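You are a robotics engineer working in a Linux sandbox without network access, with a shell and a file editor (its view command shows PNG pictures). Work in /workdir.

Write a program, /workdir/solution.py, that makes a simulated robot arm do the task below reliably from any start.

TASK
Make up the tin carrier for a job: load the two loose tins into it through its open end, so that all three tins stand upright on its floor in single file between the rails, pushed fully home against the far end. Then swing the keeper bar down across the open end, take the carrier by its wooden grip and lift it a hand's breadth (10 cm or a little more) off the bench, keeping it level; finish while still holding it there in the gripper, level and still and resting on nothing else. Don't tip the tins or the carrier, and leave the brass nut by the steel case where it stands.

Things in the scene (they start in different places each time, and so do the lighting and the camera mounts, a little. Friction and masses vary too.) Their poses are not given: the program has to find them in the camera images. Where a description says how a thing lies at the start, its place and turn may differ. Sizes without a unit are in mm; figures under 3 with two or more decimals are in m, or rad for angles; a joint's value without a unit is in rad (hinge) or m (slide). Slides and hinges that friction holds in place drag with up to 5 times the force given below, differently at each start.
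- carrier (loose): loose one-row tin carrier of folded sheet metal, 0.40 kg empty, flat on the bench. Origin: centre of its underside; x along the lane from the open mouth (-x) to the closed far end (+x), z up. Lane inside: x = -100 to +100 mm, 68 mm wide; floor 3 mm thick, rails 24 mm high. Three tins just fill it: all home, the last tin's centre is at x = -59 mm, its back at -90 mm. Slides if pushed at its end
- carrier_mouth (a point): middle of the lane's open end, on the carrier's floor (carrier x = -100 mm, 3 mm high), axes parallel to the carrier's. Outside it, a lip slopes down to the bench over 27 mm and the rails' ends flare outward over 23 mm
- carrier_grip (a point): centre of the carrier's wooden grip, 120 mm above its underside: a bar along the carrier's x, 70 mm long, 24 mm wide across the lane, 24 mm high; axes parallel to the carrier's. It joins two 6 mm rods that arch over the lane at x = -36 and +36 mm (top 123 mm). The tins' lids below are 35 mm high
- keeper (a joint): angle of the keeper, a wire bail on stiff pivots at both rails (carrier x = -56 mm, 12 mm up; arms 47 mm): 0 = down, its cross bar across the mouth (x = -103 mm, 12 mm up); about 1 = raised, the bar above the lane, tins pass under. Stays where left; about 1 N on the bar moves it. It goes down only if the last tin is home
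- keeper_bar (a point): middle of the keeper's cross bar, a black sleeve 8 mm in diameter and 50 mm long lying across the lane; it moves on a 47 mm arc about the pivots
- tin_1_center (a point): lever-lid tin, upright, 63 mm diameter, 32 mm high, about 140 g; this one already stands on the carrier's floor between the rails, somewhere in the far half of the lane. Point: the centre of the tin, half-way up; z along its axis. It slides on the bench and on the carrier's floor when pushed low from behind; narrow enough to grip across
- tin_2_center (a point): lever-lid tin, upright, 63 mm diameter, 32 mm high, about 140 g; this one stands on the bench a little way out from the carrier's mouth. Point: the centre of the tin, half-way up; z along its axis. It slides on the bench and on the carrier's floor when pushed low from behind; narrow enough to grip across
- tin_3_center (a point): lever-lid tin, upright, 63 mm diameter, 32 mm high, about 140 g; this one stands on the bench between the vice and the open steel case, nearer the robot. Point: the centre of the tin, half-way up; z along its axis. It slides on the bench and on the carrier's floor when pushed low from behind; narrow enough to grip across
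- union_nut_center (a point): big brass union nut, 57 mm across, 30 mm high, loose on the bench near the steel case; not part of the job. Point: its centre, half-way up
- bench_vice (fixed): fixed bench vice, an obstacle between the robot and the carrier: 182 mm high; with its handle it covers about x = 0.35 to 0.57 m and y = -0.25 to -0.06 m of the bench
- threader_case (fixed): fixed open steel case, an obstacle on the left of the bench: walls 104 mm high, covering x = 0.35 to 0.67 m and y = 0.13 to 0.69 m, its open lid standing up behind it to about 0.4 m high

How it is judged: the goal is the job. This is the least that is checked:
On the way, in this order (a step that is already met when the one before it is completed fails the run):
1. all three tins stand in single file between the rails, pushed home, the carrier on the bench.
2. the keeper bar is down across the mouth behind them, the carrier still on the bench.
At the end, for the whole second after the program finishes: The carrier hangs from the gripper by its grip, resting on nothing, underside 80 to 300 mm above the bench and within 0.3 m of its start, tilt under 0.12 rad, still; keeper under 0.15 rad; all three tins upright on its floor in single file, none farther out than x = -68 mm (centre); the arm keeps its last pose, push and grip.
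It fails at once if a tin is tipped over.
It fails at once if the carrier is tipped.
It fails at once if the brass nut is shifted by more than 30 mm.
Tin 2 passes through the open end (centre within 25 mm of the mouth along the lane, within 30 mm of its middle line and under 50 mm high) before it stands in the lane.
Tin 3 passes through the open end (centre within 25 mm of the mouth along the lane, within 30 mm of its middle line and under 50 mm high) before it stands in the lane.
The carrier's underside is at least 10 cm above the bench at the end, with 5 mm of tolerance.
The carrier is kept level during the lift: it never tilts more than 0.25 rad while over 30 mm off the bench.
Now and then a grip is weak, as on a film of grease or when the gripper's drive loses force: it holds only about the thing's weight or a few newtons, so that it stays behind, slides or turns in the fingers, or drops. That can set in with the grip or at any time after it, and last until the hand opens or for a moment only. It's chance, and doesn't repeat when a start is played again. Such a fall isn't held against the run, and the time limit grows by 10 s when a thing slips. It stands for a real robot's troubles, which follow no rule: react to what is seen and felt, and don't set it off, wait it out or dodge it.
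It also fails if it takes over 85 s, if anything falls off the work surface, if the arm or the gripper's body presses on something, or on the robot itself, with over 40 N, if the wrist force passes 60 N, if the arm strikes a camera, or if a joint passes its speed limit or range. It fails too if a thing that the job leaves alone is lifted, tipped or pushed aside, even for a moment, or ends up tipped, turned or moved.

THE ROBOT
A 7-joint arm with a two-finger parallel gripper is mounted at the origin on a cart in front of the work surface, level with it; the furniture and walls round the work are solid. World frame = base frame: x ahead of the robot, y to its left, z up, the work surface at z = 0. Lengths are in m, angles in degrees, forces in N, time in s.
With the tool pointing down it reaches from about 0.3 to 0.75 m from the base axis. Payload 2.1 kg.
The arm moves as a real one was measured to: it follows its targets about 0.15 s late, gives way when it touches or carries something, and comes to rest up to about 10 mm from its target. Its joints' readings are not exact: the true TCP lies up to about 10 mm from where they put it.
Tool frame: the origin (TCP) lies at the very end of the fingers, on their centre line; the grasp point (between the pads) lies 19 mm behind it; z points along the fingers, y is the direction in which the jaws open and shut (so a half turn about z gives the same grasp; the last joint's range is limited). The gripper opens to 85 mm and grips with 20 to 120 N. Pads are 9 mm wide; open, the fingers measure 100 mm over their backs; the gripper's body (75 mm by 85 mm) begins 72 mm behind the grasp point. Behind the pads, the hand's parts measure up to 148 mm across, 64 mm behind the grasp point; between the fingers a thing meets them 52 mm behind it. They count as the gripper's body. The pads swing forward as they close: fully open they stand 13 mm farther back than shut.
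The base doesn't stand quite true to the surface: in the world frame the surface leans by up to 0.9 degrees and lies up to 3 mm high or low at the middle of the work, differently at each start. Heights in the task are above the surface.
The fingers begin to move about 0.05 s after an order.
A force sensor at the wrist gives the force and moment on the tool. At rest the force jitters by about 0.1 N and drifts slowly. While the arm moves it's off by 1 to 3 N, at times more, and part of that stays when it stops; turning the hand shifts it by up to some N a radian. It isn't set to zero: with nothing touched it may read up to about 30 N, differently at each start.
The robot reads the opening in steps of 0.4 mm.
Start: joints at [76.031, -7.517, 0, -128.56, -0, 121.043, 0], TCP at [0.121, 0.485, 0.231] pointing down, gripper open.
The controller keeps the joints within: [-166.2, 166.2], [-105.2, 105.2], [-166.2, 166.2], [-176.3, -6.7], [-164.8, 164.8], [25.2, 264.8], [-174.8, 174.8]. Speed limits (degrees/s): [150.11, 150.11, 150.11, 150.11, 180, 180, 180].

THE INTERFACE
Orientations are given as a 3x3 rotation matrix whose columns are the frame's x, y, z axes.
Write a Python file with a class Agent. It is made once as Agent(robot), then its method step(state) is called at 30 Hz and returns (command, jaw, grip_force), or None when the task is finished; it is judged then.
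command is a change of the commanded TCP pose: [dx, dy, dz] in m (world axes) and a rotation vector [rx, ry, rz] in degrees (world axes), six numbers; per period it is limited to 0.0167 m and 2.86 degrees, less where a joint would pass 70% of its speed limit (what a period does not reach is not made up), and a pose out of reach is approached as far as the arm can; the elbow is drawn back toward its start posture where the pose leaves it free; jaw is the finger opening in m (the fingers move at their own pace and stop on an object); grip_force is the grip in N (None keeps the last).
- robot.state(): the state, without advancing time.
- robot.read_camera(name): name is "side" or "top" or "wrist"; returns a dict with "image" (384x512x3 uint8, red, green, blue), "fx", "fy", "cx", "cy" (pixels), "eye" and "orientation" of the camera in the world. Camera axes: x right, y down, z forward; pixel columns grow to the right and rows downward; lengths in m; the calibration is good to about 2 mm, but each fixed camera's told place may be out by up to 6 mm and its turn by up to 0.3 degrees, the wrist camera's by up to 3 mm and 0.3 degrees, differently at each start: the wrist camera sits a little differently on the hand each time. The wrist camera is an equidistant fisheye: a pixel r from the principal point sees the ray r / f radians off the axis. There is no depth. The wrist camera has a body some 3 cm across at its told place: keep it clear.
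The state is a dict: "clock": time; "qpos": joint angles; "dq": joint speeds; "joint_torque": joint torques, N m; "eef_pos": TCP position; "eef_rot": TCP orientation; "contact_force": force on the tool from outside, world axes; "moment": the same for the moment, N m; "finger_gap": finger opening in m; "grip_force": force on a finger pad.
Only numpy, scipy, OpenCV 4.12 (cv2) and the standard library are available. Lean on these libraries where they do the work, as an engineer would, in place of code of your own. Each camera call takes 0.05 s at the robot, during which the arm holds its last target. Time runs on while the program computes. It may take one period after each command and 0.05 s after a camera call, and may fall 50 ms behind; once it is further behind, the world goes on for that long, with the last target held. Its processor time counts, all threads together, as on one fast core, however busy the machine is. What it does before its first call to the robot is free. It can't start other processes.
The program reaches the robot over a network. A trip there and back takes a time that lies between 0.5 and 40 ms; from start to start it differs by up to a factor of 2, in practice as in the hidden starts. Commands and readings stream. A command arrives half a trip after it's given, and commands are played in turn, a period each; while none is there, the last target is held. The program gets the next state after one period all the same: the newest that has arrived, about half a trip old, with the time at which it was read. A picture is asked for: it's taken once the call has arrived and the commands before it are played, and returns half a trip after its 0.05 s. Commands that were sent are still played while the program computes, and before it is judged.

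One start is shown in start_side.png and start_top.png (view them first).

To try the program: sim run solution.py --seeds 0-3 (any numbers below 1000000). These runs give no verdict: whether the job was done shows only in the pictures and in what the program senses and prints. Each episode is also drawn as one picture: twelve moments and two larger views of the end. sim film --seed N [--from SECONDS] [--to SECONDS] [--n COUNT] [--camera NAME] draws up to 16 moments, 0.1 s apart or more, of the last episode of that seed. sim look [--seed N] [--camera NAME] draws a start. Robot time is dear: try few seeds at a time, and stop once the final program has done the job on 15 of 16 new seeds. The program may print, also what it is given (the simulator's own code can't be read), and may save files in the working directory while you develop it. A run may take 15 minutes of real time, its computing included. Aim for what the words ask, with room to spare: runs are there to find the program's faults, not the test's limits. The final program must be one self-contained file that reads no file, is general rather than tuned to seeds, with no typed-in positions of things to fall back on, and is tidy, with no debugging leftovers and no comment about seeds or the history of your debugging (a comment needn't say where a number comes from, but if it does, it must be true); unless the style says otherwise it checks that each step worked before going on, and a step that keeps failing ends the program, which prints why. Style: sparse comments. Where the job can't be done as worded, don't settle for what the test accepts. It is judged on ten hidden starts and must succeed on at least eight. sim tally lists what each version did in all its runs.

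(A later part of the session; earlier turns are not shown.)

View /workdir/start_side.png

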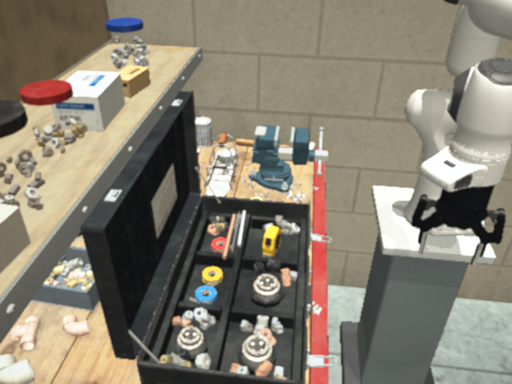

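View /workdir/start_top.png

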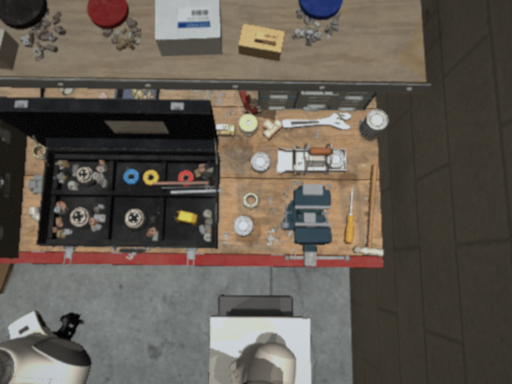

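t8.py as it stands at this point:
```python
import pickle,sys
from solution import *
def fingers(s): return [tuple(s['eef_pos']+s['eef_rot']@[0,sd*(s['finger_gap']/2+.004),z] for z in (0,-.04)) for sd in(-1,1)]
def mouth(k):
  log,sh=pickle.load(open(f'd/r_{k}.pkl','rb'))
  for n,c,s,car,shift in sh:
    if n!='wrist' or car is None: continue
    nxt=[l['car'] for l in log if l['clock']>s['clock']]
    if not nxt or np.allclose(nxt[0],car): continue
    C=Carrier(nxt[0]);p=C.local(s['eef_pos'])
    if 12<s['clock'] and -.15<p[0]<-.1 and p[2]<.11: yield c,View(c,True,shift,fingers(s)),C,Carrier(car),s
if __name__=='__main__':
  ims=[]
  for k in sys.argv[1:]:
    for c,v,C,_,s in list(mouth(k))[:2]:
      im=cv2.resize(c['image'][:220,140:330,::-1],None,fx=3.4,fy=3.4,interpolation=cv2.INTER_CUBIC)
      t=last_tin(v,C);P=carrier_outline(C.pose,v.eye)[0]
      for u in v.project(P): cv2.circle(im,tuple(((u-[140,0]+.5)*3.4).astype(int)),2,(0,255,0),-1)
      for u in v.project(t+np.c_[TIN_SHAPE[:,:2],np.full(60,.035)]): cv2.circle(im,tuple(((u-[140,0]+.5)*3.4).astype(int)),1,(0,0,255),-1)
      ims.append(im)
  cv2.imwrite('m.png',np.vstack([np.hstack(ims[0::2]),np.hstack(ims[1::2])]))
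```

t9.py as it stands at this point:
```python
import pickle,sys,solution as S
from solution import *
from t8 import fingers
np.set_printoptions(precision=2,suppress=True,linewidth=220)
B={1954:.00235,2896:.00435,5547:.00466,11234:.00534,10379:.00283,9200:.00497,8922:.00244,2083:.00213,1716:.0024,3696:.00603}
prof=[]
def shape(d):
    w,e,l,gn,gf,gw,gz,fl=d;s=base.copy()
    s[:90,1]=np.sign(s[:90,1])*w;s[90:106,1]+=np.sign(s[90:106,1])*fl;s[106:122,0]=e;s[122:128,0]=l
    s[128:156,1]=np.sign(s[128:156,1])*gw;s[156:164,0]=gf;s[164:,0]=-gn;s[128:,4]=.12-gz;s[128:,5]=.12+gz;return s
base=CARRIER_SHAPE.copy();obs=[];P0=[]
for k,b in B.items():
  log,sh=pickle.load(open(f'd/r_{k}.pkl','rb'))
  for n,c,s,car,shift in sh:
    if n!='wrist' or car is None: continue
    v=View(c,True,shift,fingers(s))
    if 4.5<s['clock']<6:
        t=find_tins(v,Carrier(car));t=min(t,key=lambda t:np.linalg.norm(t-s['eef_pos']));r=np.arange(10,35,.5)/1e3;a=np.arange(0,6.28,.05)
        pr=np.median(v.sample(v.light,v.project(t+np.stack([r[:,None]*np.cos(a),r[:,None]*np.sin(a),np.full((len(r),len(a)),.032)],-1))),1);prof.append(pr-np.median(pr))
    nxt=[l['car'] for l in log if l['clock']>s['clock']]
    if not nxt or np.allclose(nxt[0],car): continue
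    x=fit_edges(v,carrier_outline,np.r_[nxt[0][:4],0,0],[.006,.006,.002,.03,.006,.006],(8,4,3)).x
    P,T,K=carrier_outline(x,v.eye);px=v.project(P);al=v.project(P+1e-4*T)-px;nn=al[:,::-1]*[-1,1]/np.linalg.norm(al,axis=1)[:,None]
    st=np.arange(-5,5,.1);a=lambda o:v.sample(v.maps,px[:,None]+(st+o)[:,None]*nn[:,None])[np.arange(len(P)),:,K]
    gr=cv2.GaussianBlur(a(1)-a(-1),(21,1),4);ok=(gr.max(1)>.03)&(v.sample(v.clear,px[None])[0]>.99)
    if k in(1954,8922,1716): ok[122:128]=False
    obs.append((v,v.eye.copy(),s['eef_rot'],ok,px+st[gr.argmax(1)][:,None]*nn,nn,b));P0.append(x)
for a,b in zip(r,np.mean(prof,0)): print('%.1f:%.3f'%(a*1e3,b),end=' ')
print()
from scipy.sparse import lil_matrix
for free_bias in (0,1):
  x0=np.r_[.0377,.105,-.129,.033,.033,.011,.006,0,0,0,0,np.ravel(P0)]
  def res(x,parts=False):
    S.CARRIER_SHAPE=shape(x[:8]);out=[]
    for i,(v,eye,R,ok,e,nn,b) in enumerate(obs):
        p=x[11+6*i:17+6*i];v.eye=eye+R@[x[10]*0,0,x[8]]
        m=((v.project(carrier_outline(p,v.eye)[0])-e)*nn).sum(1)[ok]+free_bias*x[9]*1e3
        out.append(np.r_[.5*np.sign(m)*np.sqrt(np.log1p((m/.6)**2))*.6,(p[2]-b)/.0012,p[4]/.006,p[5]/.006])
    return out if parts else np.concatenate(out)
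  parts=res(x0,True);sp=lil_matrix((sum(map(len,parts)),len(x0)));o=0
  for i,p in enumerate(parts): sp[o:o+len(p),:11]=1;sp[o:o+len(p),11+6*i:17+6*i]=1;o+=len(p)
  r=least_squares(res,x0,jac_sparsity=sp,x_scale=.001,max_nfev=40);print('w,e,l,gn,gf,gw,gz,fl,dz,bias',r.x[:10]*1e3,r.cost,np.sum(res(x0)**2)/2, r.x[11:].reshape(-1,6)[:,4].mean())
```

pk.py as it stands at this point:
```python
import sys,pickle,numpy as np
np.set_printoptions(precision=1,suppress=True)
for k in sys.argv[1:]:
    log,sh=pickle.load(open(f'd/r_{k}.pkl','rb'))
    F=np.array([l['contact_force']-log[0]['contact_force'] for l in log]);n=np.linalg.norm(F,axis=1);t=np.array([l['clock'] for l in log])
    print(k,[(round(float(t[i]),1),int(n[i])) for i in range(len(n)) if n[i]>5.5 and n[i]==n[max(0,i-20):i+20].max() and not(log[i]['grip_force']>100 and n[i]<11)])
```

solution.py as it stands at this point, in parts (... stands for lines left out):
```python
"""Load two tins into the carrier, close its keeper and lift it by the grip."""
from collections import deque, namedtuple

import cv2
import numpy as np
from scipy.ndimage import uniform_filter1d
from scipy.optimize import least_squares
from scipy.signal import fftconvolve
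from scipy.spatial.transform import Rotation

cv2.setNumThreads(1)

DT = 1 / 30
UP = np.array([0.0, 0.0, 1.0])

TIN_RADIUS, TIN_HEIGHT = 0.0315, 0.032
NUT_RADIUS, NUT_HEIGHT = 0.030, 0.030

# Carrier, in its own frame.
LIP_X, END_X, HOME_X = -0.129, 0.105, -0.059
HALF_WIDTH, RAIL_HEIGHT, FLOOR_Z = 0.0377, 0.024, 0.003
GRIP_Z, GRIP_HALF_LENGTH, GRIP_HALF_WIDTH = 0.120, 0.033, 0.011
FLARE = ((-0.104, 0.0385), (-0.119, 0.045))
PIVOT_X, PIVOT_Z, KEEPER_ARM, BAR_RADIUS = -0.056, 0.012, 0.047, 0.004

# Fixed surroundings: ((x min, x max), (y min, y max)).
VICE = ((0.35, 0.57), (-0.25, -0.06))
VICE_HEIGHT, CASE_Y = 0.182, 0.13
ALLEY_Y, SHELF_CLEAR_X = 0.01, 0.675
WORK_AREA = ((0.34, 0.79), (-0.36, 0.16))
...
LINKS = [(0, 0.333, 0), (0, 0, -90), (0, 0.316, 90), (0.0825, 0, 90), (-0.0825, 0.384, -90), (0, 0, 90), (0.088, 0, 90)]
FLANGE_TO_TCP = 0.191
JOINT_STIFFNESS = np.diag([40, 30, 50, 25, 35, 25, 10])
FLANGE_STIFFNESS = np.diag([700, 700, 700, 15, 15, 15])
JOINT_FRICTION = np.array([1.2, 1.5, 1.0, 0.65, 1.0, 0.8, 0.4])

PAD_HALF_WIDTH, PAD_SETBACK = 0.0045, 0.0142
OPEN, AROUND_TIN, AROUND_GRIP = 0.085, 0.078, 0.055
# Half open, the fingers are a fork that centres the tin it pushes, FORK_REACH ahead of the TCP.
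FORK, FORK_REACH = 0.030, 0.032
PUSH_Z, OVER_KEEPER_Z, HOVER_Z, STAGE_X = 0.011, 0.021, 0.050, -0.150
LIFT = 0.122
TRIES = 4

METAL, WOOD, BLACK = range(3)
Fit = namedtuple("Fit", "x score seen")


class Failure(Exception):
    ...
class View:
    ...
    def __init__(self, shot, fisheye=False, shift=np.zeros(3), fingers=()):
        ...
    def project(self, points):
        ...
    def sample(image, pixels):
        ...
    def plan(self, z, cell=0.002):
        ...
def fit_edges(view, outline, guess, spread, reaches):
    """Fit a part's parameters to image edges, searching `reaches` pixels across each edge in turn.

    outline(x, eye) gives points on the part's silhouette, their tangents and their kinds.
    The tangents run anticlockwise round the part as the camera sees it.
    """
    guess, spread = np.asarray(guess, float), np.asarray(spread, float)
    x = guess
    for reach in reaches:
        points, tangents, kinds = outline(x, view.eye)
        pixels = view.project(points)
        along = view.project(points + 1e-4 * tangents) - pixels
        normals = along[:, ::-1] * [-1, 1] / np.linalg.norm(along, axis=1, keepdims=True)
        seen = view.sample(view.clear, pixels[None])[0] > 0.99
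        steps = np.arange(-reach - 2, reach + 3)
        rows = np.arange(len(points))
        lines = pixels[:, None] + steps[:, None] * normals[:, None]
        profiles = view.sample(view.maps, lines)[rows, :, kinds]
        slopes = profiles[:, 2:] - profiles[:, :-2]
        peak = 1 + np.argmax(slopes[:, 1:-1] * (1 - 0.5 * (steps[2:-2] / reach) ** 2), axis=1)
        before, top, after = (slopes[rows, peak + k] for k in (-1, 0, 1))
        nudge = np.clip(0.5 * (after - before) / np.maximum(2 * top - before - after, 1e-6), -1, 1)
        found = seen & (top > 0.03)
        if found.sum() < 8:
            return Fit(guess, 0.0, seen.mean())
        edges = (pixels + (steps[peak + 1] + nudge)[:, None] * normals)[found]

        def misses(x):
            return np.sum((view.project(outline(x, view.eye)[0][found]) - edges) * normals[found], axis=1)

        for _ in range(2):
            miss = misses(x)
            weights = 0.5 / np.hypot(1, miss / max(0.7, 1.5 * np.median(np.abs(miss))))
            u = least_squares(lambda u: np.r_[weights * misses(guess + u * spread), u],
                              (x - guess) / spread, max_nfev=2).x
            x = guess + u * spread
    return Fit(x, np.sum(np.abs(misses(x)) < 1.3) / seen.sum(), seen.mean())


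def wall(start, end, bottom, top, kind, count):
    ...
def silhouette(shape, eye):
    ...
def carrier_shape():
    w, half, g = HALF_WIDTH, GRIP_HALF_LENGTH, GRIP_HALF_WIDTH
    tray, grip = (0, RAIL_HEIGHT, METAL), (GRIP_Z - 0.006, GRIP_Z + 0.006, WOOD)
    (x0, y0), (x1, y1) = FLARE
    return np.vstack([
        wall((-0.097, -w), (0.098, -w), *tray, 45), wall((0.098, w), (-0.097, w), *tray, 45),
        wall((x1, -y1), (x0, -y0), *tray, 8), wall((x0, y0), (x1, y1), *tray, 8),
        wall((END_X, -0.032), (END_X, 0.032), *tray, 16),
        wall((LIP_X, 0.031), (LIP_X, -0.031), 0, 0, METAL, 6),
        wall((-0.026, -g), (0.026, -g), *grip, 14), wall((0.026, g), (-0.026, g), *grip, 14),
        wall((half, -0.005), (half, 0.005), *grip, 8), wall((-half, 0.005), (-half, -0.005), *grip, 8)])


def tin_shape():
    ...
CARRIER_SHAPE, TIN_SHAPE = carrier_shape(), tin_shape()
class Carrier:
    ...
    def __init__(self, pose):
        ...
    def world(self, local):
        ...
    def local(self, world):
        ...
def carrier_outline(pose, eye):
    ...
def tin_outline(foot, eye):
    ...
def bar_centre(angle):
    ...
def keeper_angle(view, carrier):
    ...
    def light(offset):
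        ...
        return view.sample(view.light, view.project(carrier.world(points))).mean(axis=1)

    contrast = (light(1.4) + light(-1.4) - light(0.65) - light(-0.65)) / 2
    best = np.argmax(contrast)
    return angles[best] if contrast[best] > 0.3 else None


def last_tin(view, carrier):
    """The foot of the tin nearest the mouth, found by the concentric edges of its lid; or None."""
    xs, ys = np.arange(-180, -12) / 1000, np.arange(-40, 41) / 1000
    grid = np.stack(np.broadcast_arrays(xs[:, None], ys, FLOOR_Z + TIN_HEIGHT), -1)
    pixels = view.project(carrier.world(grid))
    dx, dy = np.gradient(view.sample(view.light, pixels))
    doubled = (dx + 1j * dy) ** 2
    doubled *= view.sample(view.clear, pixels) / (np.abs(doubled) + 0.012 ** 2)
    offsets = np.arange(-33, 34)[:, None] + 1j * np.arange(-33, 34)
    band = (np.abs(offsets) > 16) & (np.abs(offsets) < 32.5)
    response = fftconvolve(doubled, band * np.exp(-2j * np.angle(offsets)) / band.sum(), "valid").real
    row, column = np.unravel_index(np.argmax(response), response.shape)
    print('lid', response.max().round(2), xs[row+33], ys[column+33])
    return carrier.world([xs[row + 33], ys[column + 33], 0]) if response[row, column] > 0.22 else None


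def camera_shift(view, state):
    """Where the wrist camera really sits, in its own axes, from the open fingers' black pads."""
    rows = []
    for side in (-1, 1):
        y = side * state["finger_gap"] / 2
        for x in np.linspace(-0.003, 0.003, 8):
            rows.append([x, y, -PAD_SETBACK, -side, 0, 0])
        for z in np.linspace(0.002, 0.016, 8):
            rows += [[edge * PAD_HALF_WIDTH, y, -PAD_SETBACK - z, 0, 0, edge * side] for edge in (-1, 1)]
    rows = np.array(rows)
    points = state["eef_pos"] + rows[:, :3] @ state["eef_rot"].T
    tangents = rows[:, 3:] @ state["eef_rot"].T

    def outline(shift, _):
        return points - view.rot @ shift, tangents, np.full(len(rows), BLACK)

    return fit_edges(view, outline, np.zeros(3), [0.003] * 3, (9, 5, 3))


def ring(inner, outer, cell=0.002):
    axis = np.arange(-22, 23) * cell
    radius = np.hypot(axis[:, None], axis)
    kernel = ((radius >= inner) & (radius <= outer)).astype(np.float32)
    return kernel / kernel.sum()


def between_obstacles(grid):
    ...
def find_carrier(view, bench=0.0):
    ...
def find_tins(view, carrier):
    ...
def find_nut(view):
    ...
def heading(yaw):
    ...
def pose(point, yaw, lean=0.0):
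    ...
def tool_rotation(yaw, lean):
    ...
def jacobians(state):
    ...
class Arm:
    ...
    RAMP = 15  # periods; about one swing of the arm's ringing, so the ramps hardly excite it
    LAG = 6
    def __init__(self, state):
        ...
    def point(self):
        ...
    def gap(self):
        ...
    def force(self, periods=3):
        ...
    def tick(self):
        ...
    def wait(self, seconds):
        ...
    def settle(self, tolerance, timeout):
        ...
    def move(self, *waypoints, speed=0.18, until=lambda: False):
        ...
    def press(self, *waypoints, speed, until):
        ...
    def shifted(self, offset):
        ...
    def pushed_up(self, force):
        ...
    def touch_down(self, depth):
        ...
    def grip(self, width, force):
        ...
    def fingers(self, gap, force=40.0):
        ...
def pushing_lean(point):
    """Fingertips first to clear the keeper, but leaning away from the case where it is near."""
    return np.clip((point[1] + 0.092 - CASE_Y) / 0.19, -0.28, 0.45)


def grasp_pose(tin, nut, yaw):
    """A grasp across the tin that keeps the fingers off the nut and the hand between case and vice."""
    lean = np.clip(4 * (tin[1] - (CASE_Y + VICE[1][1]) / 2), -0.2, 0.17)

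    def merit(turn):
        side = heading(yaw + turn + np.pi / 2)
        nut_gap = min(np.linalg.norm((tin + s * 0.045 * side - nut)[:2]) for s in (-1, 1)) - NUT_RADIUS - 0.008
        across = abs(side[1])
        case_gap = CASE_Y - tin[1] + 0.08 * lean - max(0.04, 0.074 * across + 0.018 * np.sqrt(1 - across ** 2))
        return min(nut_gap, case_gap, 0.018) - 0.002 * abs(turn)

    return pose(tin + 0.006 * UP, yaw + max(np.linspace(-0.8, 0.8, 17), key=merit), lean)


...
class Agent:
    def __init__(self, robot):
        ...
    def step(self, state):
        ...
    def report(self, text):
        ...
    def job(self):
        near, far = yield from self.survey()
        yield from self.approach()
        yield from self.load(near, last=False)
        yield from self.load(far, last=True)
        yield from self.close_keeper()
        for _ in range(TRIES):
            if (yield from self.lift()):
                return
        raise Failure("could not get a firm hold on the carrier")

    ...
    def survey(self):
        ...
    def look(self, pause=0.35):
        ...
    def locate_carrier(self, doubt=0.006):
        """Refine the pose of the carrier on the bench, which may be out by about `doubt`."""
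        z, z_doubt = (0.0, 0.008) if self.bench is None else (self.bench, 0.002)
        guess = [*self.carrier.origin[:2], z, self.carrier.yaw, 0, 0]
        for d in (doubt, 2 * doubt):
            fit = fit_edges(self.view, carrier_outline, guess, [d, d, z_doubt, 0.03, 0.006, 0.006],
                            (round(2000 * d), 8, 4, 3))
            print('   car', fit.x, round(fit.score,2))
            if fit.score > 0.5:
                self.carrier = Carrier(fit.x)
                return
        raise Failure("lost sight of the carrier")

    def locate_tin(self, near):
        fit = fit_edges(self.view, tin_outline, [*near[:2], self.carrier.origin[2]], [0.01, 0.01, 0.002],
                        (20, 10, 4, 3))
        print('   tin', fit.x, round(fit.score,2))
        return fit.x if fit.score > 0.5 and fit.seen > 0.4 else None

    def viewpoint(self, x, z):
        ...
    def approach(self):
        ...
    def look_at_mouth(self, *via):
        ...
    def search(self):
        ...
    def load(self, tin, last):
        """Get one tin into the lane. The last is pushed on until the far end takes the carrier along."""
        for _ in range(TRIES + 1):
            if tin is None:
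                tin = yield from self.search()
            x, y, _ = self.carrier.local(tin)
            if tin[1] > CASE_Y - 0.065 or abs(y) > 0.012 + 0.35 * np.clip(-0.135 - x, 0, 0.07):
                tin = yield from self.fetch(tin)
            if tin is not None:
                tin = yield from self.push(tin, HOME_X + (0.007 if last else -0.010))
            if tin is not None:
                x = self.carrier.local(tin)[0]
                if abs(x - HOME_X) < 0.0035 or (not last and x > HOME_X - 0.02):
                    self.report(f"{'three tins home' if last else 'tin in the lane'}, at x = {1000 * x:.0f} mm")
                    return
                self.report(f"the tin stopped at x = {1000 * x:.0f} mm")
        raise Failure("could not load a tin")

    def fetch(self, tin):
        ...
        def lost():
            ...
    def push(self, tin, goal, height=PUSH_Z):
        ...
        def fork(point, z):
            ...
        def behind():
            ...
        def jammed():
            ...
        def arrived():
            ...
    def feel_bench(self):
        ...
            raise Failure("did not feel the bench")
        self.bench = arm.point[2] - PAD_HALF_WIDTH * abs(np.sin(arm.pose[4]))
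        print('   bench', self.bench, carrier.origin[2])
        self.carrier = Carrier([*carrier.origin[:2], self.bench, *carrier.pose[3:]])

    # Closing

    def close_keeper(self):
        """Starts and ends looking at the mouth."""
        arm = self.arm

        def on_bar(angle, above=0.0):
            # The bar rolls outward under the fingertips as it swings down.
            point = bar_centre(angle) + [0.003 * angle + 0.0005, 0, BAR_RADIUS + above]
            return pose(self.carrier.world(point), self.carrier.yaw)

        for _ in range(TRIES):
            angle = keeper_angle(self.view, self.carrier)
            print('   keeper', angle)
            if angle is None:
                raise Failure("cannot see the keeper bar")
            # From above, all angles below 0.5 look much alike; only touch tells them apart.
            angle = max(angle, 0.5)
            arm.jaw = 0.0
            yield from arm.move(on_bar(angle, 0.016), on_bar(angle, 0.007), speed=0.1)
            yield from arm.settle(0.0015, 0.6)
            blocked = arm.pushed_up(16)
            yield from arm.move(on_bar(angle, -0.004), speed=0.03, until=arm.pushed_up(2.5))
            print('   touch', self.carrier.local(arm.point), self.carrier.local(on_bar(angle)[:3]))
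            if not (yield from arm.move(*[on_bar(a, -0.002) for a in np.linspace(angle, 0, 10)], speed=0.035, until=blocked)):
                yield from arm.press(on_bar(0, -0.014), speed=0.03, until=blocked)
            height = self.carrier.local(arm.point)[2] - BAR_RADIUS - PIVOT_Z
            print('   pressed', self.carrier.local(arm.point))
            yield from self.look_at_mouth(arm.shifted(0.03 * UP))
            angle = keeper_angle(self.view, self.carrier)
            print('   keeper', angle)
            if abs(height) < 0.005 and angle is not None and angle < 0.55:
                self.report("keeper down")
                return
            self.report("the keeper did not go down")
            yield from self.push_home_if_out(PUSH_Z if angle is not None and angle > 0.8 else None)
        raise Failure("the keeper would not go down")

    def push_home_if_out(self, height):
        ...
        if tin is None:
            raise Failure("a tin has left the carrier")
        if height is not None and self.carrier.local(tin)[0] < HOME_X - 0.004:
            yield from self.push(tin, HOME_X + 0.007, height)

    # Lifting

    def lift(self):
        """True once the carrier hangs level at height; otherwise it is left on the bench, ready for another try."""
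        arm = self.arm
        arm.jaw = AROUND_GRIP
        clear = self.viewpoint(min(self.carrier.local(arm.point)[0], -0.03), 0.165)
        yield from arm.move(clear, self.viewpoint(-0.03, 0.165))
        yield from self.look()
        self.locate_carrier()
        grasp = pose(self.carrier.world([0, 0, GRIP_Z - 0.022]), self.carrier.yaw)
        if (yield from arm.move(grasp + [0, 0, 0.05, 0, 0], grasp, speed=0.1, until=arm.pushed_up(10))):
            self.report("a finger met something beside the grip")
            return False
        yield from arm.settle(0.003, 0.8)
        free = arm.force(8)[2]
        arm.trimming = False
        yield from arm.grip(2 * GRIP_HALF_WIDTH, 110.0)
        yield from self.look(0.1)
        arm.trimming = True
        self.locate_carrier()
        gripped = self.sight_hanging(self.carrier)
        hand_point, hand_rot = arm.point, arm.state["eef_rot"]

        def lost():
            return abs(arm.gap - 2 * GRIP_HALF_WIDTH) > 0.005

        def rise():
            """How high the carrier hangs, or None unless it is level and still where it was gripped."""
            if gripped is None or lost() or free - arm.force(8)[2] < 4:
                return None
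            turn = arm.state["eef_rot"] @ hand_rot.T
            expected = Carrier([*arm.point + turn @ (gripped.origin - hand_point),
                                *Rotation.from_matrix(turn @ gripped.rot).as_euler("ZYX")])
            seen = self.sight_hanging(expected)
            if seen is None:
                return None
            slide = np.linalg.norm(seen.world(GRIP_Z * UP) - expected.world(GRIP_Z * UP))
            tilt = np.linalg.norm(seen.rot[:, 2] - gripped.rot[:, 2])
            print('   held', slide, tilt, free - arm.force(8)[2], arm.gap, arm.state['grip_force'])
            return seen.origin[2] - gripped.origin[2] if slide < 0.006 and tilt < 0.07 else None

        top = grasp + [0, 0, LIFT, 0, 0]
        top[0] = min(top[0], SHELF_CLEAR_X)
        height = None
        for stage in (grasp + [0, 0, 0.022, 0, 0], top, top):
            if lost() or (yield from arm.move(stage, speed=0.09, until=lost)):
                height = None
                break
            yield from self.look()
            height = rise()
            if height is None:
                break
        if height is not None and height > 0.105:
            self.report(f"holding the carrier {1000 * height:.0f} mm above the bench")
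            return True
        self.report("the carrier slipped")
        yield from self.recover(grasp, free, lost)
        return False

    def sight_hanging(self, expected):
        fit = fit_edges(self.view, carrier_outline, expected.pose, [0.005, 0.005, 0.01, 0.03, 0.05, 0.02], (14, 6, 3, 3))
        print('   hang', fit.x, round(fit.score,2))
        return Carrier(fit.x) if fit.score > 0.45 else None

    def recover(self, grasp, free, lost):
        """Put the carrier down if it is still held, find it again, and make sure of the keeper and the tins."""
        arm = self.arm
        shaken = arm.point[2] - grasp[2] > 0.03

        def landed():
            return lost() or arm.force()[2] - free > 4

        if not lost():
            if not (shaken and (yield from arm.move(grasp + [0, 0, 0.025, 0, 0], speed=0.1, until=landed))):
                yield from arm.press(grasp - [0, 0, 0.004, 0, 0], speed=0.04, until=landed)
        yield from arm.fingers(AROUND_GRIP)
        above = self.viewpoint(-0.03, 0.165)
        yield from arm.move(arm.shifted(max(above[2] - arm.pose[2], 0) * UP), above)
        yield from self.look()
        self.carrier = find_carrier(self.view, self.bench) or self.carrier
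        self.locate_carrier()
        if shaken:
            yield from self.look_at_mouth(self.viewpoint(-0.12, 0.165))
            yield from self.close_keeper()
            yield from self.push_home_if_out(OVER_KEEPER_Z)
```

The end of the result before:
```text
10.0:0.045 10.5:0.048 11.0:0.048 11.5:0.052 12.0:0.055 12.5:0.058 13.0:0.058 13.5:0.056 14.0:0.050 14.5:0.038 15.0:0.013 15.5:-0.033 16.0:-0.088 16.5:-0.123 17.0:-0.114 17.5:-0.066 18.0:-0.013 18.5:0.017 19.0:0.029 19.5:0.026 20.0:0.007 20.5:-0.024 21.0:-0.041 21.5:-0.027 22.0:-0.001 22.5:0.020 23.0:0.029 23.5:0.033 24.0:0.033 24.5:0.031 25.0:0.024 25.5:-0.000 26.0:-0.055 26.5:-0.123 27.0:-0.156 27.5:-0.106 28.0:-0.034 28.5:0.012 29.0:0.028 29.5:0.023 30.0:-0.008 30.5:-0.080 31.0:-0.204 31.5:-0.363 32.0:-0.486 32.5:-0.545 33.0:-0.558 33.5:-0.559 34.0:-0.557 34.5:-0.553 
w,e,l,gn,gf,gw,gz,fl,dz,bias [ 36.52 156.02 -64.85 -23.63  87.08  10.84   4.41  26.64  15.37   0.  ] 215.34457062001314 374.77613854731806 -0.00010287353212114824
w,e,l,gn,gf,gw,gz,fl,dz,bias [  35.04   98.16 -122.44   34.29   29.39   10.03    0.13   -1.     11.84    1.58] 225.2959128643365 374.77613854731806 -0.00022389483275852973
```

```bash
cd /workdir; python3 - <<'E'
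s=open('t9.py').read()
s=s[:s.index("for free_bias in")]+'''
F0=obs[0][0].focal.copy();kind=base[:,6]
for name,sig in [('dims',[3,3,3,2,2,2,4,2,.01,.01,.01,.01]),('dims+bias',[3,3,3,2,2,2,4,2,.01,1,1,.01]),('+dz',[3,3,3,2,2,2,4,2,3,1,1,.01]),('+f',[3,3,3,2,2,2,4,2,3,1,1,20])]:
  x0=np.r_[.0377,.105,-.129,.033,.033,.011,.006,0,0,0,0,0,np.ravel(P0)]
  def res(x,parts=False):
    S.CARRIER_SHAPE=shape(x[:8]);out=[]
    for i,(v,eye,R,ok,e,nn,b) in enumerate(obs):
        p=x[12+6*i:18+6*i];v.eye=eye+R@[0,0,x[8]];v.focal=F0*(1+x[11])
        m=(((v.project(carrier_outline(p,v.eye)[0])-e)*nn).sum(1)+np.where(kind==0,x[9],x[10])*1e3)[ok]
        out.append(np.r_[.5*np.sign(m)*np.sqrt(np.log1p((m/.6)**2))*.6,(p[2]-b)/.0012,p[4]/.006,p[5]/.006])
    out.append(np.r_[(x-x0)[:12]*3e3/sig,(x[3]-x[4])*1e4])
    return out if parts else np.concatenate(out)
  parts=res(x0,True);sp=lil_matrix((sum(map(len,parts)),len(x0)));o=0
  for i,p in enumerate(parts): sp[o:o+len(p),:12]=1;sp[o:o+len(p),12+6*i:18+6*i]=1;o+=len(p)
  r=least_squares(res,x0,jac_sparsity=sp,x_scale=.001,max_nfev=30);print(name,'w,e,l,gn,gf,gw,gz,fl,dz,bm,bw,f',r.x[:12]*1e3,r.cost,np.sum(res(x0)**2)/2)
'''
open('t9.py','w').write(s)
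E
python3 t9.py | tail -4
```

```text
dims w,e,l,gn,gf,gw,gz,fl,dz,bm,bw,f [  38.2   106.34 -128.78   33.7    33.69   11.22    5.61    0.63    0.      0.      0.      0.  ] 241.77524180257572 374.77613854731806
dims+bias w,e,l,gn,gf,gw,gz,fl,dz,bm,bw,f [  37.9   106.14 -128.53   33.65   33.64   11.14    5.63    0.31    0.      0.35    0.14    0.  ] 240.68728338839884 374.77613854731806
+dz w,e,l,gn,gf,gw,gz,fl,dz,bm,bw,f [  37.74  105.83 -128.     33.6    33.59   11.13    5.34    0.36    1.16    0.33    0.1     0.  ] 239.30256991739734 374.77613854731806
+f w,e,l,gn,gf,gw,gz,fl,dz,bm,bw,f [  37.65  105.49 -127.82   33.55   33.54   11.12    5.27    0.36    0.87    0.28    0.07    4.57] 238.87593817870479 374.77613854731806
```

```bash
cd /workdir; python3 - <<'E'
s=open('solution.py').read()
def rep(a,b):
    global s
    assert s.count(a)==1,a
    s=s.replace(a,b)
rep("-0.129, 0.105, -0.059","-0.1286, 0.106, -0.059");rep("= 0.0377,","= 0.0381,");rep("0.120, 0.033, 0.011","0.120, 0.0337, 0.0112")
rep("((-0.104, 0.0385), (-0.119, 0.045))","((-0.104, 0.039), (-0.119, 0.0455))")
rep("GRIP_Z - 0.006, GRIP_Z + 0.006","GRIP_Z - 0.0056, GRIP_Z + 0.0056")
rep("np.abs(misses(x)) < 1.3","np.abs(misses(x)) < 1.5")
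rep("NUT_RADIUS, NUT_HEIGHT =","LID_GROOVES = (0.0166, 0.0269)\nNUT_RADIUS, NUT_HEIGHT =")
rep("from scipy.signal import fftconvolve\n","")
old=s[s.index("def last_tin"):s.index("def camera_shift")]
rep(old,'''def last_tin(view, carrier):
    """The foot of the tin in the near half of the lane, found by the dark grooves in its lid; or None."""
    cell = 0.0005
    xs, ys = np.arange(-0.175, -0.005, cell), np.arange(-0.04, 0.04, cell)
    grid = np.stack(np.broadcast_arrays(xs[:, None], ys, FLOOR_Z + TIN_HEIGHT), -1)
    light = view.sample(view.light, view.project(carrier.world(grid)))
    grooves = np.tanh((cv2.GaussianBlur(light, (0, 0), 2) - light) / 0.008)
    kernel = sum(ring(r - cell, r + cell, cell, 56) for r in LID_GROOVES) / len(LID_GROOVES)
    _, best, _, (column, row) = cv2.minMaxLoc(cv2.matchTemplate(grooves, kernel, cv2.TM_CCORR))
    print('   lid', round(best, 2), xs[row + 56].round(4), ys[column + 56].round(4))
    return carrier.world([xs[row + 56], ys[column + 56], 0]) if best > 0.25 else None


''')
rep('''def ring(inner, outer, cell=0.002):
    axis = np.arange(-22, 23) * cell''','''def ring(inner, outer, cell=0.002, half=22):
    """A kernel that averages over a ring."""
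    axis = np.arange(-half, half + 1) * cell''')
old=s[s.index("        guess = [*self.carrier.origin[:2], z,"):s.index("    def locate_tin")]
rep(old,'''        fits = [fit_edges(self.view, carrier_outline, [*self.carrier.world([x, 0, 0])[:2], z, self.carrier.yaw, 0, 0],
                          [doubt, doubt, z_doubt, 0.03, 0.006, 0.006], (round(2000 * doubt), 6, 3))
                for x in (0, 1.5 * doubt, -1.5 * doubt)]
        best = max(fits, key=lambda fit: fit.score)
        print('   car', best.x, [round(float(f.score),2) for f in fits])
        if best.score < 0.45:
            raise Failure("lost sight of the carrier")
        self.carrier = Carrier(best.x)

''')
open('solution.py','w').write(s)
E
cat > t10.py <<'E'
from t8 import *
import time
np.set_printoptions(precision=4,suppress=True)
B={1954:.00235,2896:.00435,5547:.00466,11234:.00534,10379:.00283,9200:.00497,8922:.00244,2083:.00213,1716:.0024,3696:.00603,1271:.0025,4479:.0074}
for k,b in B.items():
    print(k)
    log,sh=pickle.load(open(f'd/r_{k}.pkl','rb'));_,c,s,car,shift=[x for x in sh if x[0]=='wrist'][1]
    print('empty',end='');last_tin(View(c,True,shift),Carrier([l['car'] for l in log if l['clock']>s['clock']][0]))
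    for c,v,C,C0,s in mouth(k):
        a=Agent(None);a.view,a.carrier,a.bench=v,C0,b;t=time.process_time();a.locate_carrier();last_tin(v,a.carrier);print('      keeper %.2f %.2f'%(keeper_angle(v,a.carrier),time.process_time()-t))
E
python3 t10.py | paste -sd' ' | sed 's/\(keeper [-0-9.]* [0-9.]*\)/\1\n/g; s/  */ /g'
```

```text
1954 empty lid 0.15 -0.0945 0.0035 car [ 0.6493 -0.1661 0.0011 -1.6137 -0.0003 0.0031] [0.71, 0.7, 0.61] lid 0.74 -0.0655 -0.001 keeper 0.98 0.04
 car [ 0.6478 -0.1903 0.0017 -1.6117 0.0004 -0.0001] [0.63, 0.63, 0.62] lid 0.71 -0.0595 0.0015 keeper 1.06 0.04
 car [ 0.6478 -0.1928 0.0013 -1.6115 0.0021 0.0022] [0.76, 0.75, 0.73] lid 0.97 -0.062 0.0015 keeper 0.16 0.04
 2896 empty lid 0.26 -0.038 -0.012 car [ 0.6868 -0.2404 0.0042 -1.6396 0.0021 0.001 ] [0.68, 0.72, 0.67] lid 0.66 -0.0665 -0.0025 keeper 0.95 0.08
 car [ 0.6852 -0.2507 0.0039 -1.6351 0.0015 0.0001] [0.64, 0.64, 0.38] lid 0.81 -0.0595 -0.001 keeper 0.97 0.13
 car [ 0.6849 -0.2511 0.0042 -1.6365 0.0019 -0.0007] [0.69, 0.67, 0.71] lid 0.94 -0.06 -0.001 keeper 0.11 0.13
 5547 empty lid 0.21 -0.092 -0.011 car [ 0.6563 -0.2139 0.0064 -1.4748 0.0022 0.0026] [0.76, 0.76, 0.76] lid 0.65 -0.0665 -0.002 keeper 1.00 0.14
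 car [ 0.6566 -0.2251 0.0069 -1.4646 0.004 0.0003] [0.66, 0.67, 0.39] lid 0.61 -0.06 -0.0025 keeper 0.99 0.14
 car [ 0.6564 -0.2249 0.0062 -1.4661 0.001 0.0032] [0.77, 0.77, 0.77] lid 0.76 -0.06 -0.002 keeper 0.11 0.09
 11234 empty lid 0.12 -0.0675 -0.011 car [ 0.6631 -0.2277 0.0053 -1.5964 0.0019 0.0022] [0.7, 0.67, 0.71] lid 0.7 -0.067 -0.002 keeper 0.97 0.11
 car [ 0.6618 -0.2384 0.0053 -1.5886 0.0003 0. ] [0.47, 0.67, 0.43] lid 0.87 -0.059 -0.0015 keeper 0.97 0.11
 car [ 0.6619 -0.2404 0.0051 -1.5879 0.0032 0.0027] [0.73, 0.74, 0.47] lid 0.97 -0.0615 -0.0015 keeper 0.14 0.11
 10379 empty lid 0.12 -0.137 0.0 car [ 0.6712 -0.2339 0.0038 -1.6721 -0.0025 -0.0036] [0.67, 0.63, 0.67] lid 0.66 -0.0655 -0.0015 keeper 1.17 0.11
 car [ 0.67 -0.2446 0.0037 -1.6686 -0.0003 -0.0038] [0.67, 0.68, 0.38] lid 0.65 -0.0595 -0.0015 keeper 1.15 0.11
 car [ 0.6701 -0.2438 0.0033 -1.6701 -0.0049 -0.0048] [0.67, 0.6, 0.67] lid 0.64 -0.0585 -0.0015 keeper 0.50 0.11
 9200 empty lid 0.16 -0.0805 -0.0055 car [ 0.6822 -0.2301 0.0058 -1.5382 -0.0033 0.0086] [0.71, 0.72, 0.69] lid 0.64 -0.066 -0.001 keeper 1.03 0.11
 car [ 0.6817 -0.2398 0.0057 -1.5327 -0.0001 0.0054] [0.71, 0.72, 0.36] lid 0.7 -0.059 -0.001 keeper 1.02 0.11
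 car [ 0.6815 -0.2389 0.005 -1.5358 -0.0036 0.0056] [0.68, 0.62, 0.69] lid 0.77 -0.0585 -0.001 keeper -0.02 0.11
 8922 empty lid 0.18 -0.0485 0.0095 car [ 0.675 -0.1995 0.0017 -1.6079 -0.0018 0.0028] [0.75, 0.77, 0.74] lid 0.47 -0.066 -0.0015 keeper 1.14 0.11
 car [ 0.6737 -0.2104 0.0022 -1.6026 0.0033 0.0024] [0.77, 0.77, 0.42] lid 0.48 -0.0595 -0.0005 keeper 1.13 0.11
 2083 empty lid 0.23 -0.144 -0.0045 car [ 0.6549 -0.1926 0.0026 -1.4756 -0.0013 0.0055] [0.72, 0.56, 0.72] lid 0.82 -0.067 -0.002 keeper 0.97 0.11
 car [ 0.6559 -0.2032 0.003 -1.4715 0.0027 0.0051] [0.79, 0.75, 0.42] lid 0.88 -0.0595 -0.002 keeper 0.95 0.11
 car [ 0.6559 -0.2025 0.0023 -1.47 -0.0026 0.0033] [0.74, 0.55, 0.75] lid 0.88 -0.059 -0.002 keeper -0.01 0.12
 1716 empty lid 0.22 -0.064 0.0105 car [ 0.6783 -0.1915 0.0032 -1.6488 -0.0017 -0.0024] [0.64, 0.64, 0.63] lid 0.66 -0.065 -0.002 keeper 1.06 0.11
 car [ 0.6757 -0.2015 0.0033 -1.6433 0.0013 -0.002 ] [0.65, 0.67, 0.35] lid 0.58 -0.0595 0.001 keeper 1.04 0.11
 car [ 0.6758 -0.2009 0.0028 -1.6427 -0.003 -0.0027] [0.65, 0.62, 0.65] lid 0.76 -0.059 0.001 keeper -0.00 0.11
 3696 empty lid 0.18 -0.144 0.0075 car [ 0.6441 -0.2312 0.0064 -1.5561 -0.0019 0.0004] [0.71, 0.71, 0.71] lid 0.77 -0.066 -0.001 keeper 1.10 0.11
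 car [ 0.6444 -0.2421 0.0069 -1.5514 0.0013 -0.0003] [0.74, 0.76, 0.4] lid 0.66 -0.0595 -0.002 keeper 1.08 0.07
 car [ 0.6443 -0.2414 0.0062 -1.5519 -0.0037 -0.0003] [0.71, 0.66, 0.7] lid 0.84 -0.0585 -0.002 keeper -0.00 0.04
 1271 empty lid 0.29 -0.0505 0.0035 car [ 0.6702 -0.2325 0.0033 -1.4481 0.003 -0.0023] [0.66, 0.72, 0.65] lid 0.71 -0.0675 -0.001 keeper 1.05 0.11
 car [ 0.6717 -0.2434 0.0032 -1.4502 0.0021 -0.0008] [0.49, 0.65, 0.34] lid 0.69 -0.0595 0.0005 keeper 1.08 0.11
 car [ 0.6718 -0.2438 0.0035 -1.4484 0.0024 -0.0023] [0.76, 0.76, 0.44] lid 0.88 -0.06 0.0005 keeper 0.16 0.11
 4479 empty lid 0.21 -0.0425 0.0115 car [ 0.6769 -0.2376 0.0069 -1.673 0.0045 0.0047] [0.59, 0.68, 0.55] lid 0.63 -0.0695 -0.0015 keeper 0.90 0.11
 car [ 0.6762 -0.2419 0.0065 -1.676 0.0041 0.0059] [0.66, 0.7, 0.38] lid 0.8 -0.06 -0.001 keeper 0.91 0.11
 car [ 0.6762 -0.2418 0.0061 -1.6765 0.0032 0.0062] [0.72, 0.72, 0.73] lid 0.83 -0.06 -0.001 keeper 0.10 0.11
```

```bash
cd /workdir; python3 - <<'E'
s=open('solution.py').read()
def rep(a,b):
    global s
    assert s.count(a)==1,a
    s=s.replace(a,b)
rep("if best > 0.25 else","if best > 0.33 else")
rep("point[1] + 0.092 - CASE_Y","point[1] + 0.10 - CASE_Y")
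rep("/ 2), -0.2, 0.17)","/ 2), -0.13, 0.17)")
rep('''        near, far = yield from self.survey()
        yield from self.approach()
        yield from self.load(near, last=False)
        yield from self.load(far, last=True)
''','''        near, far = yield from self.survey()
        from_above = self.carrier.origin
        yield from self.approach()
        # The top camera and the arm disagree a little; the carrier, seen by both, shows by how much.
        offset = self.carrier.origin - from_above
        self.nut = self.nut + offset
        yield from self.load(near + offset, last=False)
        yield from self.load(far + offset, last=True)
''')
rep('''                self.report(f"the tin stopped at x = {1000 * x:.0f} mm")
''','''                self.report(f"the tin stopped at x = {1000 * x:.0f} mm")
                if x > HOME_X:  # a full row cannot go that far, so a tin was left behind
                    tin = None
''')
old=s[s.index("    def close_keeper"):s.index("    # Lifting")]
rep(old,'''    def keeper_raised(self):
        angle = keeper_angle(self.view, self.carrier)
        return angle is None or angle > 0.7

    def close_keeper(self):
        """Press the bar down along its arc. Starts and ends looking at the mouth."""
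        arm = self.arm

        def on_bar(angle, above):
            # The bar rolls outward under the fingertips as it swings down.
            point = bar_centre(angle) + [0.003 * angle + 0.0005, 0, BAR_RADIUS + above]
            return pose(self.carrier.world(point), self.carrier.yaw)

        for _ in range(TRIES):
            angle = keeper_angle(self.view, self.carrier)
            print('   keeper', angle)
            if angle is None:
                raise Failure("cannot see the keeper bar")
            # From above all small angles look much alike, so the last of the swing is judged by touch.
            angle = max(angle, 0.55)
            arm.jaw = 0.0
            yield from arm.move(on_bar(angle, 0.016), on_bar(angle, 0.007), speed=0.1)
            yield from arm.settle(0.0015, 0.6)
            blocked = arm.pushed_up(20)
            yield from arm.move(on_bar(angle, -0.004), speed=0.03, until=arm.pushed_up(2.5))
            arc = [on_bar(a, -0.002) for a in np.linspace(angle, 0, 10)]
            if not (yield from arm.move(*arc, speed=0.035, until=blocked)):
                yield from arm.press(on_bar(0, -0.012), speed=0.03, until=blocked)
            height = self.carrier.local(arm.point)[2] - BAR_RADIUS - PIVOT_Z
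            print('   pressed', self.carrier.local(arm.point))
            yield from self.look_at_mouth(arm.shifted(0.03 * UP))
            print('   keeper', keeper_angle(self.view, self.carrier))
            if abs(height) < 0.0045 and not self.keeper_raised():
                self.report("keeper down")
                return
            self.report("the keeper did not go down")
            if self.keeper_raised():
                yield from self.keep_home(PUSH_Z)
        raise Failure("the keeper would not go down")

    def keep_home(self, height):
        """Push the row home again if it has moved back."""
        for _ in range(TRIES):
            tin = last_tin(self.view, self.carrier)
            if tin is None:
                raise Failure("a tin is no longer upright in the lane")
            if self.carrier.local(tin)[0] > HOME_X - 0.004:
                return
            yield from self.push(tin, HOME_X + OVERTRAVEL, height)
        raise Failure("the tins would not go home")

''')
rep("HOME_X + (0.007 if last else -0.010)","HOME_X + (OVERTRAVEL if last else -0.010)")
rep("LIFT = 0.122\n","OVERTRAVEL, LIFT = 0.007, 0.122\n")
old=s[s.index("    # Lifting"):]
rep(old,'''    # Lifting

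    def lift(self):
        """True once the carrier hangs level at height; otherwise it is left on the bench, ready for another try."""
        arm = self.arm
        arm.jaw = AROUND_GRIP
        clear = self.viewpoint(min(self.carrier.local(arm.point)[0], -0.03), OVER_GRIP_Z)
        yield from arm.move(clear, self.viewpoint(-0.03, OVER_GRIP_Z))
        yield from self.look()
        self.locate_carrier()
        grasp = pose(self.carrier.world([0, 0, GRIP_Z - 0.022]), self.carrier.yaw)
        if (yield from arm.move(grasp + [0, 0, 0.05, 0, 0], grasp, speed=0.1, until=arm.pushed_up(10))):
            self.report("a finger met something beside the grip")
            return False
        yield from arm.settle(0.003, 0.8)
        free = arm.force(8)[2]
        arm.trimming = False
        yield from arm.grip(2 * GRIP_HALF_WIDTH, 110.0)
        yield from self.look(0.1)
        arm.trimming = True
        height = yield from self.hoist(grasp, free)
        if height > 0.105:
            self.report(f"holding the carrier {1000 * height:.0f} mm above the bench")
            return True
        self.report("the carrier slipped")
        yield from self.recover(grasp, free)
        return False

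    def on_grip(self):
        return abs(self.arm.gap - 2 * GRIP_HALF_WIDTH) < 0.005

    def sight_gripped(self, expected):
        spread = [0.005, 0.005, 0.01, 0.03, 0.05, 0.02]
        fit = fit_edges(self.view, carrier_outline, expected.pose, spread, (14, 6, 3, 3))
        return Carrier(fit.x) if fit.score > 0.45 else None

    def hoist(self, grasp, free):
        """Lift a little, then fully, then hold, checking the grip throughout. Returns the height, or 0 on a slip."""
        arm = self.arm
        start, hand_point, hand_rot = self.sight_gripped(self.carrier), arm.point, arm.state["eef_rot"]

        def slipping():
            too_light = arm.point[2] - hand_point[2] > 0.012 and free - arm.force(4)[2] < 3.5
            return too_light or arm.state["grip_force"] < 50 or not self.on_grip()

        top = grasp + [0, 0, LIFT, 0, 0]
        top[0] = min(top[0], SHELF_CLEAR_X)
        for stage in (grasp + [0, 0, 0.024, 0, 0], top, top):
            if start is None or (yield from arm.move(stage, speed=0.09, until=slipping)):
                return 0
            yield from self.look()
            turn = arm.state["eef_rot"] @ hand_rot.T
            expected = Carrier([*arm.point + turn @ (start.origin - hand_point),
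                                *Rotation.from_matrix(turn @ start.rot).as_euler("ZYX")])
            seen = self.sight_gripped(expected)
            if seen is None or slipping():
                return 0
            slide = np.linalg.norm(seen.world(GRIP_Z * UP) - expected.world(GRIP_Z * UP))
            tilt = np.linalg.norm(seen.rot[:, 2] - start.rot[:, 2])
            print('   held', round(slide, 4), round(tilt, 3), round(free - arm.force(8)[2], 1))
            if slide > 0.007 or tilt > 0.07:
                return 0
        return seen.origin[2] - start.origin[2]

    def recover(self, grasp, free):
        """Put the carrier down if it is still held, find it again, and make sure of the tins and the keeper."""
        arm = self.arm
        shaken = arm.point[2] - grasp[2] > 0.03

        def landed():
            return not self.on_grip() or arm.force()[2] - free > 5

        if self.on_grip() and arm.point[2] - grasp[2] > 0.004:
            if not (shaken and (yield from arm.move(grasp + [0, 0, 0.025, 0, 0], speed=0.12, until=landed))):
                yield from arm.press(grasp - [0, 0, 0.006, 0, 0], speed=0.04, until=landed)
        yield from arm.fingers(AROUND_GRIP)
        above = self.viewpoint(-0.03, OVER_GRIP_Z)
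        yield from arm.move(arm.shifted(max(above[2] - arm.pose[2], 0) * UP), above)
        yield from self.look()
        self.carrier = find_carrier(self.view, self.bench) or self.carrier
        self.locate_carrier()
        if shaken:
            yield from self.look_at_mouth(self.viewpoint(-0.12, OVER_GRIP_Z))
            raised = self.keeper_raised()
            yield from self.keep_home(PUSH_Z if raised else OVER_KEEPER_Z)
            if raised:
                yield from self.close_keeper()
''')
rep("PUSH_Z, OVER_KEEPER_Z, HOVER_Z, STAGE_X = 0.011, 0.021, 0.050, -0.150\n","PUSH_Z, OVER_KEEPER_Z, HOVER_Z, OVER_GRIP_Z = 0.011, 0.021, 0.050, 0.165\nSTAGE_X = -0.150\n")
open('solution.py','w').write(s)
E
cat > inject.py <<'E'

_B=Agent
class Agent(_B):
    t1=t2=None;n=0
    def step(s,st):
        o=super().step(st)
        if o is None: return o
        c,j,f=o
        if j==0 and .055<st['finger_gap']<.066 and st['grip_force']>30 and st['eef_pos'][2]>.045: s.n+=1
        if s.t1 is None and s.n>32: s.t1=st['clock'];print('INJECT tin drop',s.t1)
        if s.t2 is None and st['grip_force']>90 and st['eef_pos'][2]>.19: s.t2=st['clock'];print('INJECT carrier drop',s.t2)
        if s.t1 and st['clock']<s.t1+.2: j=.072
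        if s.t2 and st['clock']<s.t2+.2: j=.034
        return c,j,f
E
cat solution.py devtail.py inject.py > dev_drop.py; sim run dev_drop.py --seeds 102,20
```

```text
seed 102: ran (67.53 s, 0.05 s of it while the program computed)
  peaks (forces smoothed over 0.04 s; joint_speed as a share of its limit): {'wrist_N': 11.67, 'joint_speed': 0.46}
  printed:
       car [ 0.6749 -0.1979  0.002  -1.6072  0.0003  0.    ] [0.68, 0.68, 0.3]
       tin [ 0.6678 -0.0143  0.0034] 1.0
       bench 0.002473592868885056 0.0019681683511509436
       pushed [-0.1016  0.0007  0.0141] 1.2575744867218133
       car [ 0.675  -0.1995  0.0016 -1.6081 -0.0016  0.0028] [0.76, 0.77, 0.76]
       lid 0.45 -0.066 -0.001
     13.2 s  tin in the lane, at x = -66 mm
       tin [0.4936 0.0111 0.0024] 1.0
    INJECT tin drop 20.6667
     20.8 s  the tin slipped from the fingers
       tin [0.6041 0.0147 0.0024] 1.0
       tin [ 0.6806 -0.0467  0.0032] 0.7
       pushed [-0.0843  0.      0.0146] 4.692591411537844
       car [ 0.6742 -0.2107  0.0021 -1.6032  0.0032  0.0028] [0.78, 0.76, 0.43]
       lid 0.49 -0.0595 -0.0005
     40.1 s  three tins home, at x = -59 mm
       keeper 1.1299999999999992
       pressed [-0.1018 -0.0005  0.0145]
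       car [ 0.6742 -0.2104  0.0016 -1.6041 -0.001   0.0025] [0.79, 0.79, 0.79]
       keeper -0.05000000000000003
     46.8 s  keeper down
       car [ 0.6737 -0.2104  0.0015 -1.6118  0.0021  0.0026] [0.81, 0.79, 0.81]
       held 0.0006 0.009 7.0
    INJECT carrier drop 53.6917
     53.8 s  the carrier slipped
       car [ 0.6747 -0.2081  0.0013 -1.6293 -0.0003  0.0033] [0.78, 0.8, 0.78]
       car [ 0.6753 -0.2076  0.0014 -1.6217 -0.0012  0.0029] [0.77, 0.64, 0.77]
       lid 0.56 -0.061 0.0015
       car [ 0.6748 -0.208   0.0012 -1.6288  0.0002  0.0026] [0.78, 0.8, 0.78]
       held 0.0003 0.006 7.2
       held 0.0008 0.01 7.2
       held 0.0008 0.009 7.5
     66.1 s  holding the carrier 124 mm above the bench
    log 8922 shift [-0.0004  0.0024 -0.    ]
seed 20: ran (65.34 s, 0.05 s of it while the program computed)
  peaks (forces smoothed over 0.04 s; joint_speed as a share of its limit): {'wrist_N': 14.39, 'joint_speed': 0.45}
  printed:
       car [ 0.6579 -0.2101  0.0099 -1.5493  0.0003  0.0001] [0.74, 0.77, 0.72]
       tin [ 0.6463 -0.016   0.0101] 1.0
       bench 0.0063830125006159 0.009914587300631363
       pushed [-0.1015 -0.0005  0.0152] 1.362863083252946
       car [ 0.6574 -0.2105  0.0075 -1.5595 -0.0023  0.0059] [0.59, 0.54, 0.6]
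       lid 0.52 -0.0665 -0.002
     13.7 s  tin in the lane, at x = -66 mm
       tin [0.4411 0.038  0.0076] 1.0
    INJECT tin drop 21.3917
     21.6 s  the tin slipped from the fingers
       tin [0.5418 0.0217 0.008 ] 1.0
       tin [ 0.6556 -0.0566  0.0092] 0.7
       pushed [-0.0842  0.0005  0.0157] 5.724996405918342
       car [ 0.6576 -0.2211  0.0077 -1.5586  0.0007  0.0044] [0.63, 0.64, 0.34]
       lid 0.54 -0.059 -0.0005
     40.4 s  three tins home, at x = -59 mm
       keeper 1.0099999999999993
       pressed [-0.1038  0.0004  0.0155]
       car [ 0.6578 -0.2203  0.0081 -1.5543 -0.0048  0.0063] [0.61, 0.56, 0.62]
       keeper -0.01000000000000005
     46.7 s  keeper down
       car [ 0.6572 -0.2212  0.0088 -1.5571 -0.0084  0.0074] [0.73, 0.77, 0.73]
       held 0.0008 0.004 7.2
    INJECT carrier drop 53.4667
     53.6 s  the carrier slipped
       car [ 0.6577 -0.2181  0.0091 -1.5573 -0.0095  0.0081] [0.73, 0.75, 0.73]
       car [ 0.6581 -0.2171  0.0074 -1.5579 -0.0041  0.0054] [0.6, 0.55, 0.6]
       lid 0.34 -0.134 -0.0095
       pushed [-0.0842  0.      0.0253] 0.612295992391209
       car [ 0.6581 -0.2177  0.0077 -1.5573 -0.0015  0.0038] [0.6, 0.62, 0.6]
       lid 0.32 -0.135 -0.0095
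       lid 0.32 -0.135 -0.0095
     64.0 s  stopped: a tin is no longer upright in the lane
    log 9560 shift [-0.0007  0.0006  0.0019]
seed 20 drawn, picture: /workdir/pics/film_39_20.png
seed 102 drawn, picture: /workdir/pics/film_39_102.png
2 run
```

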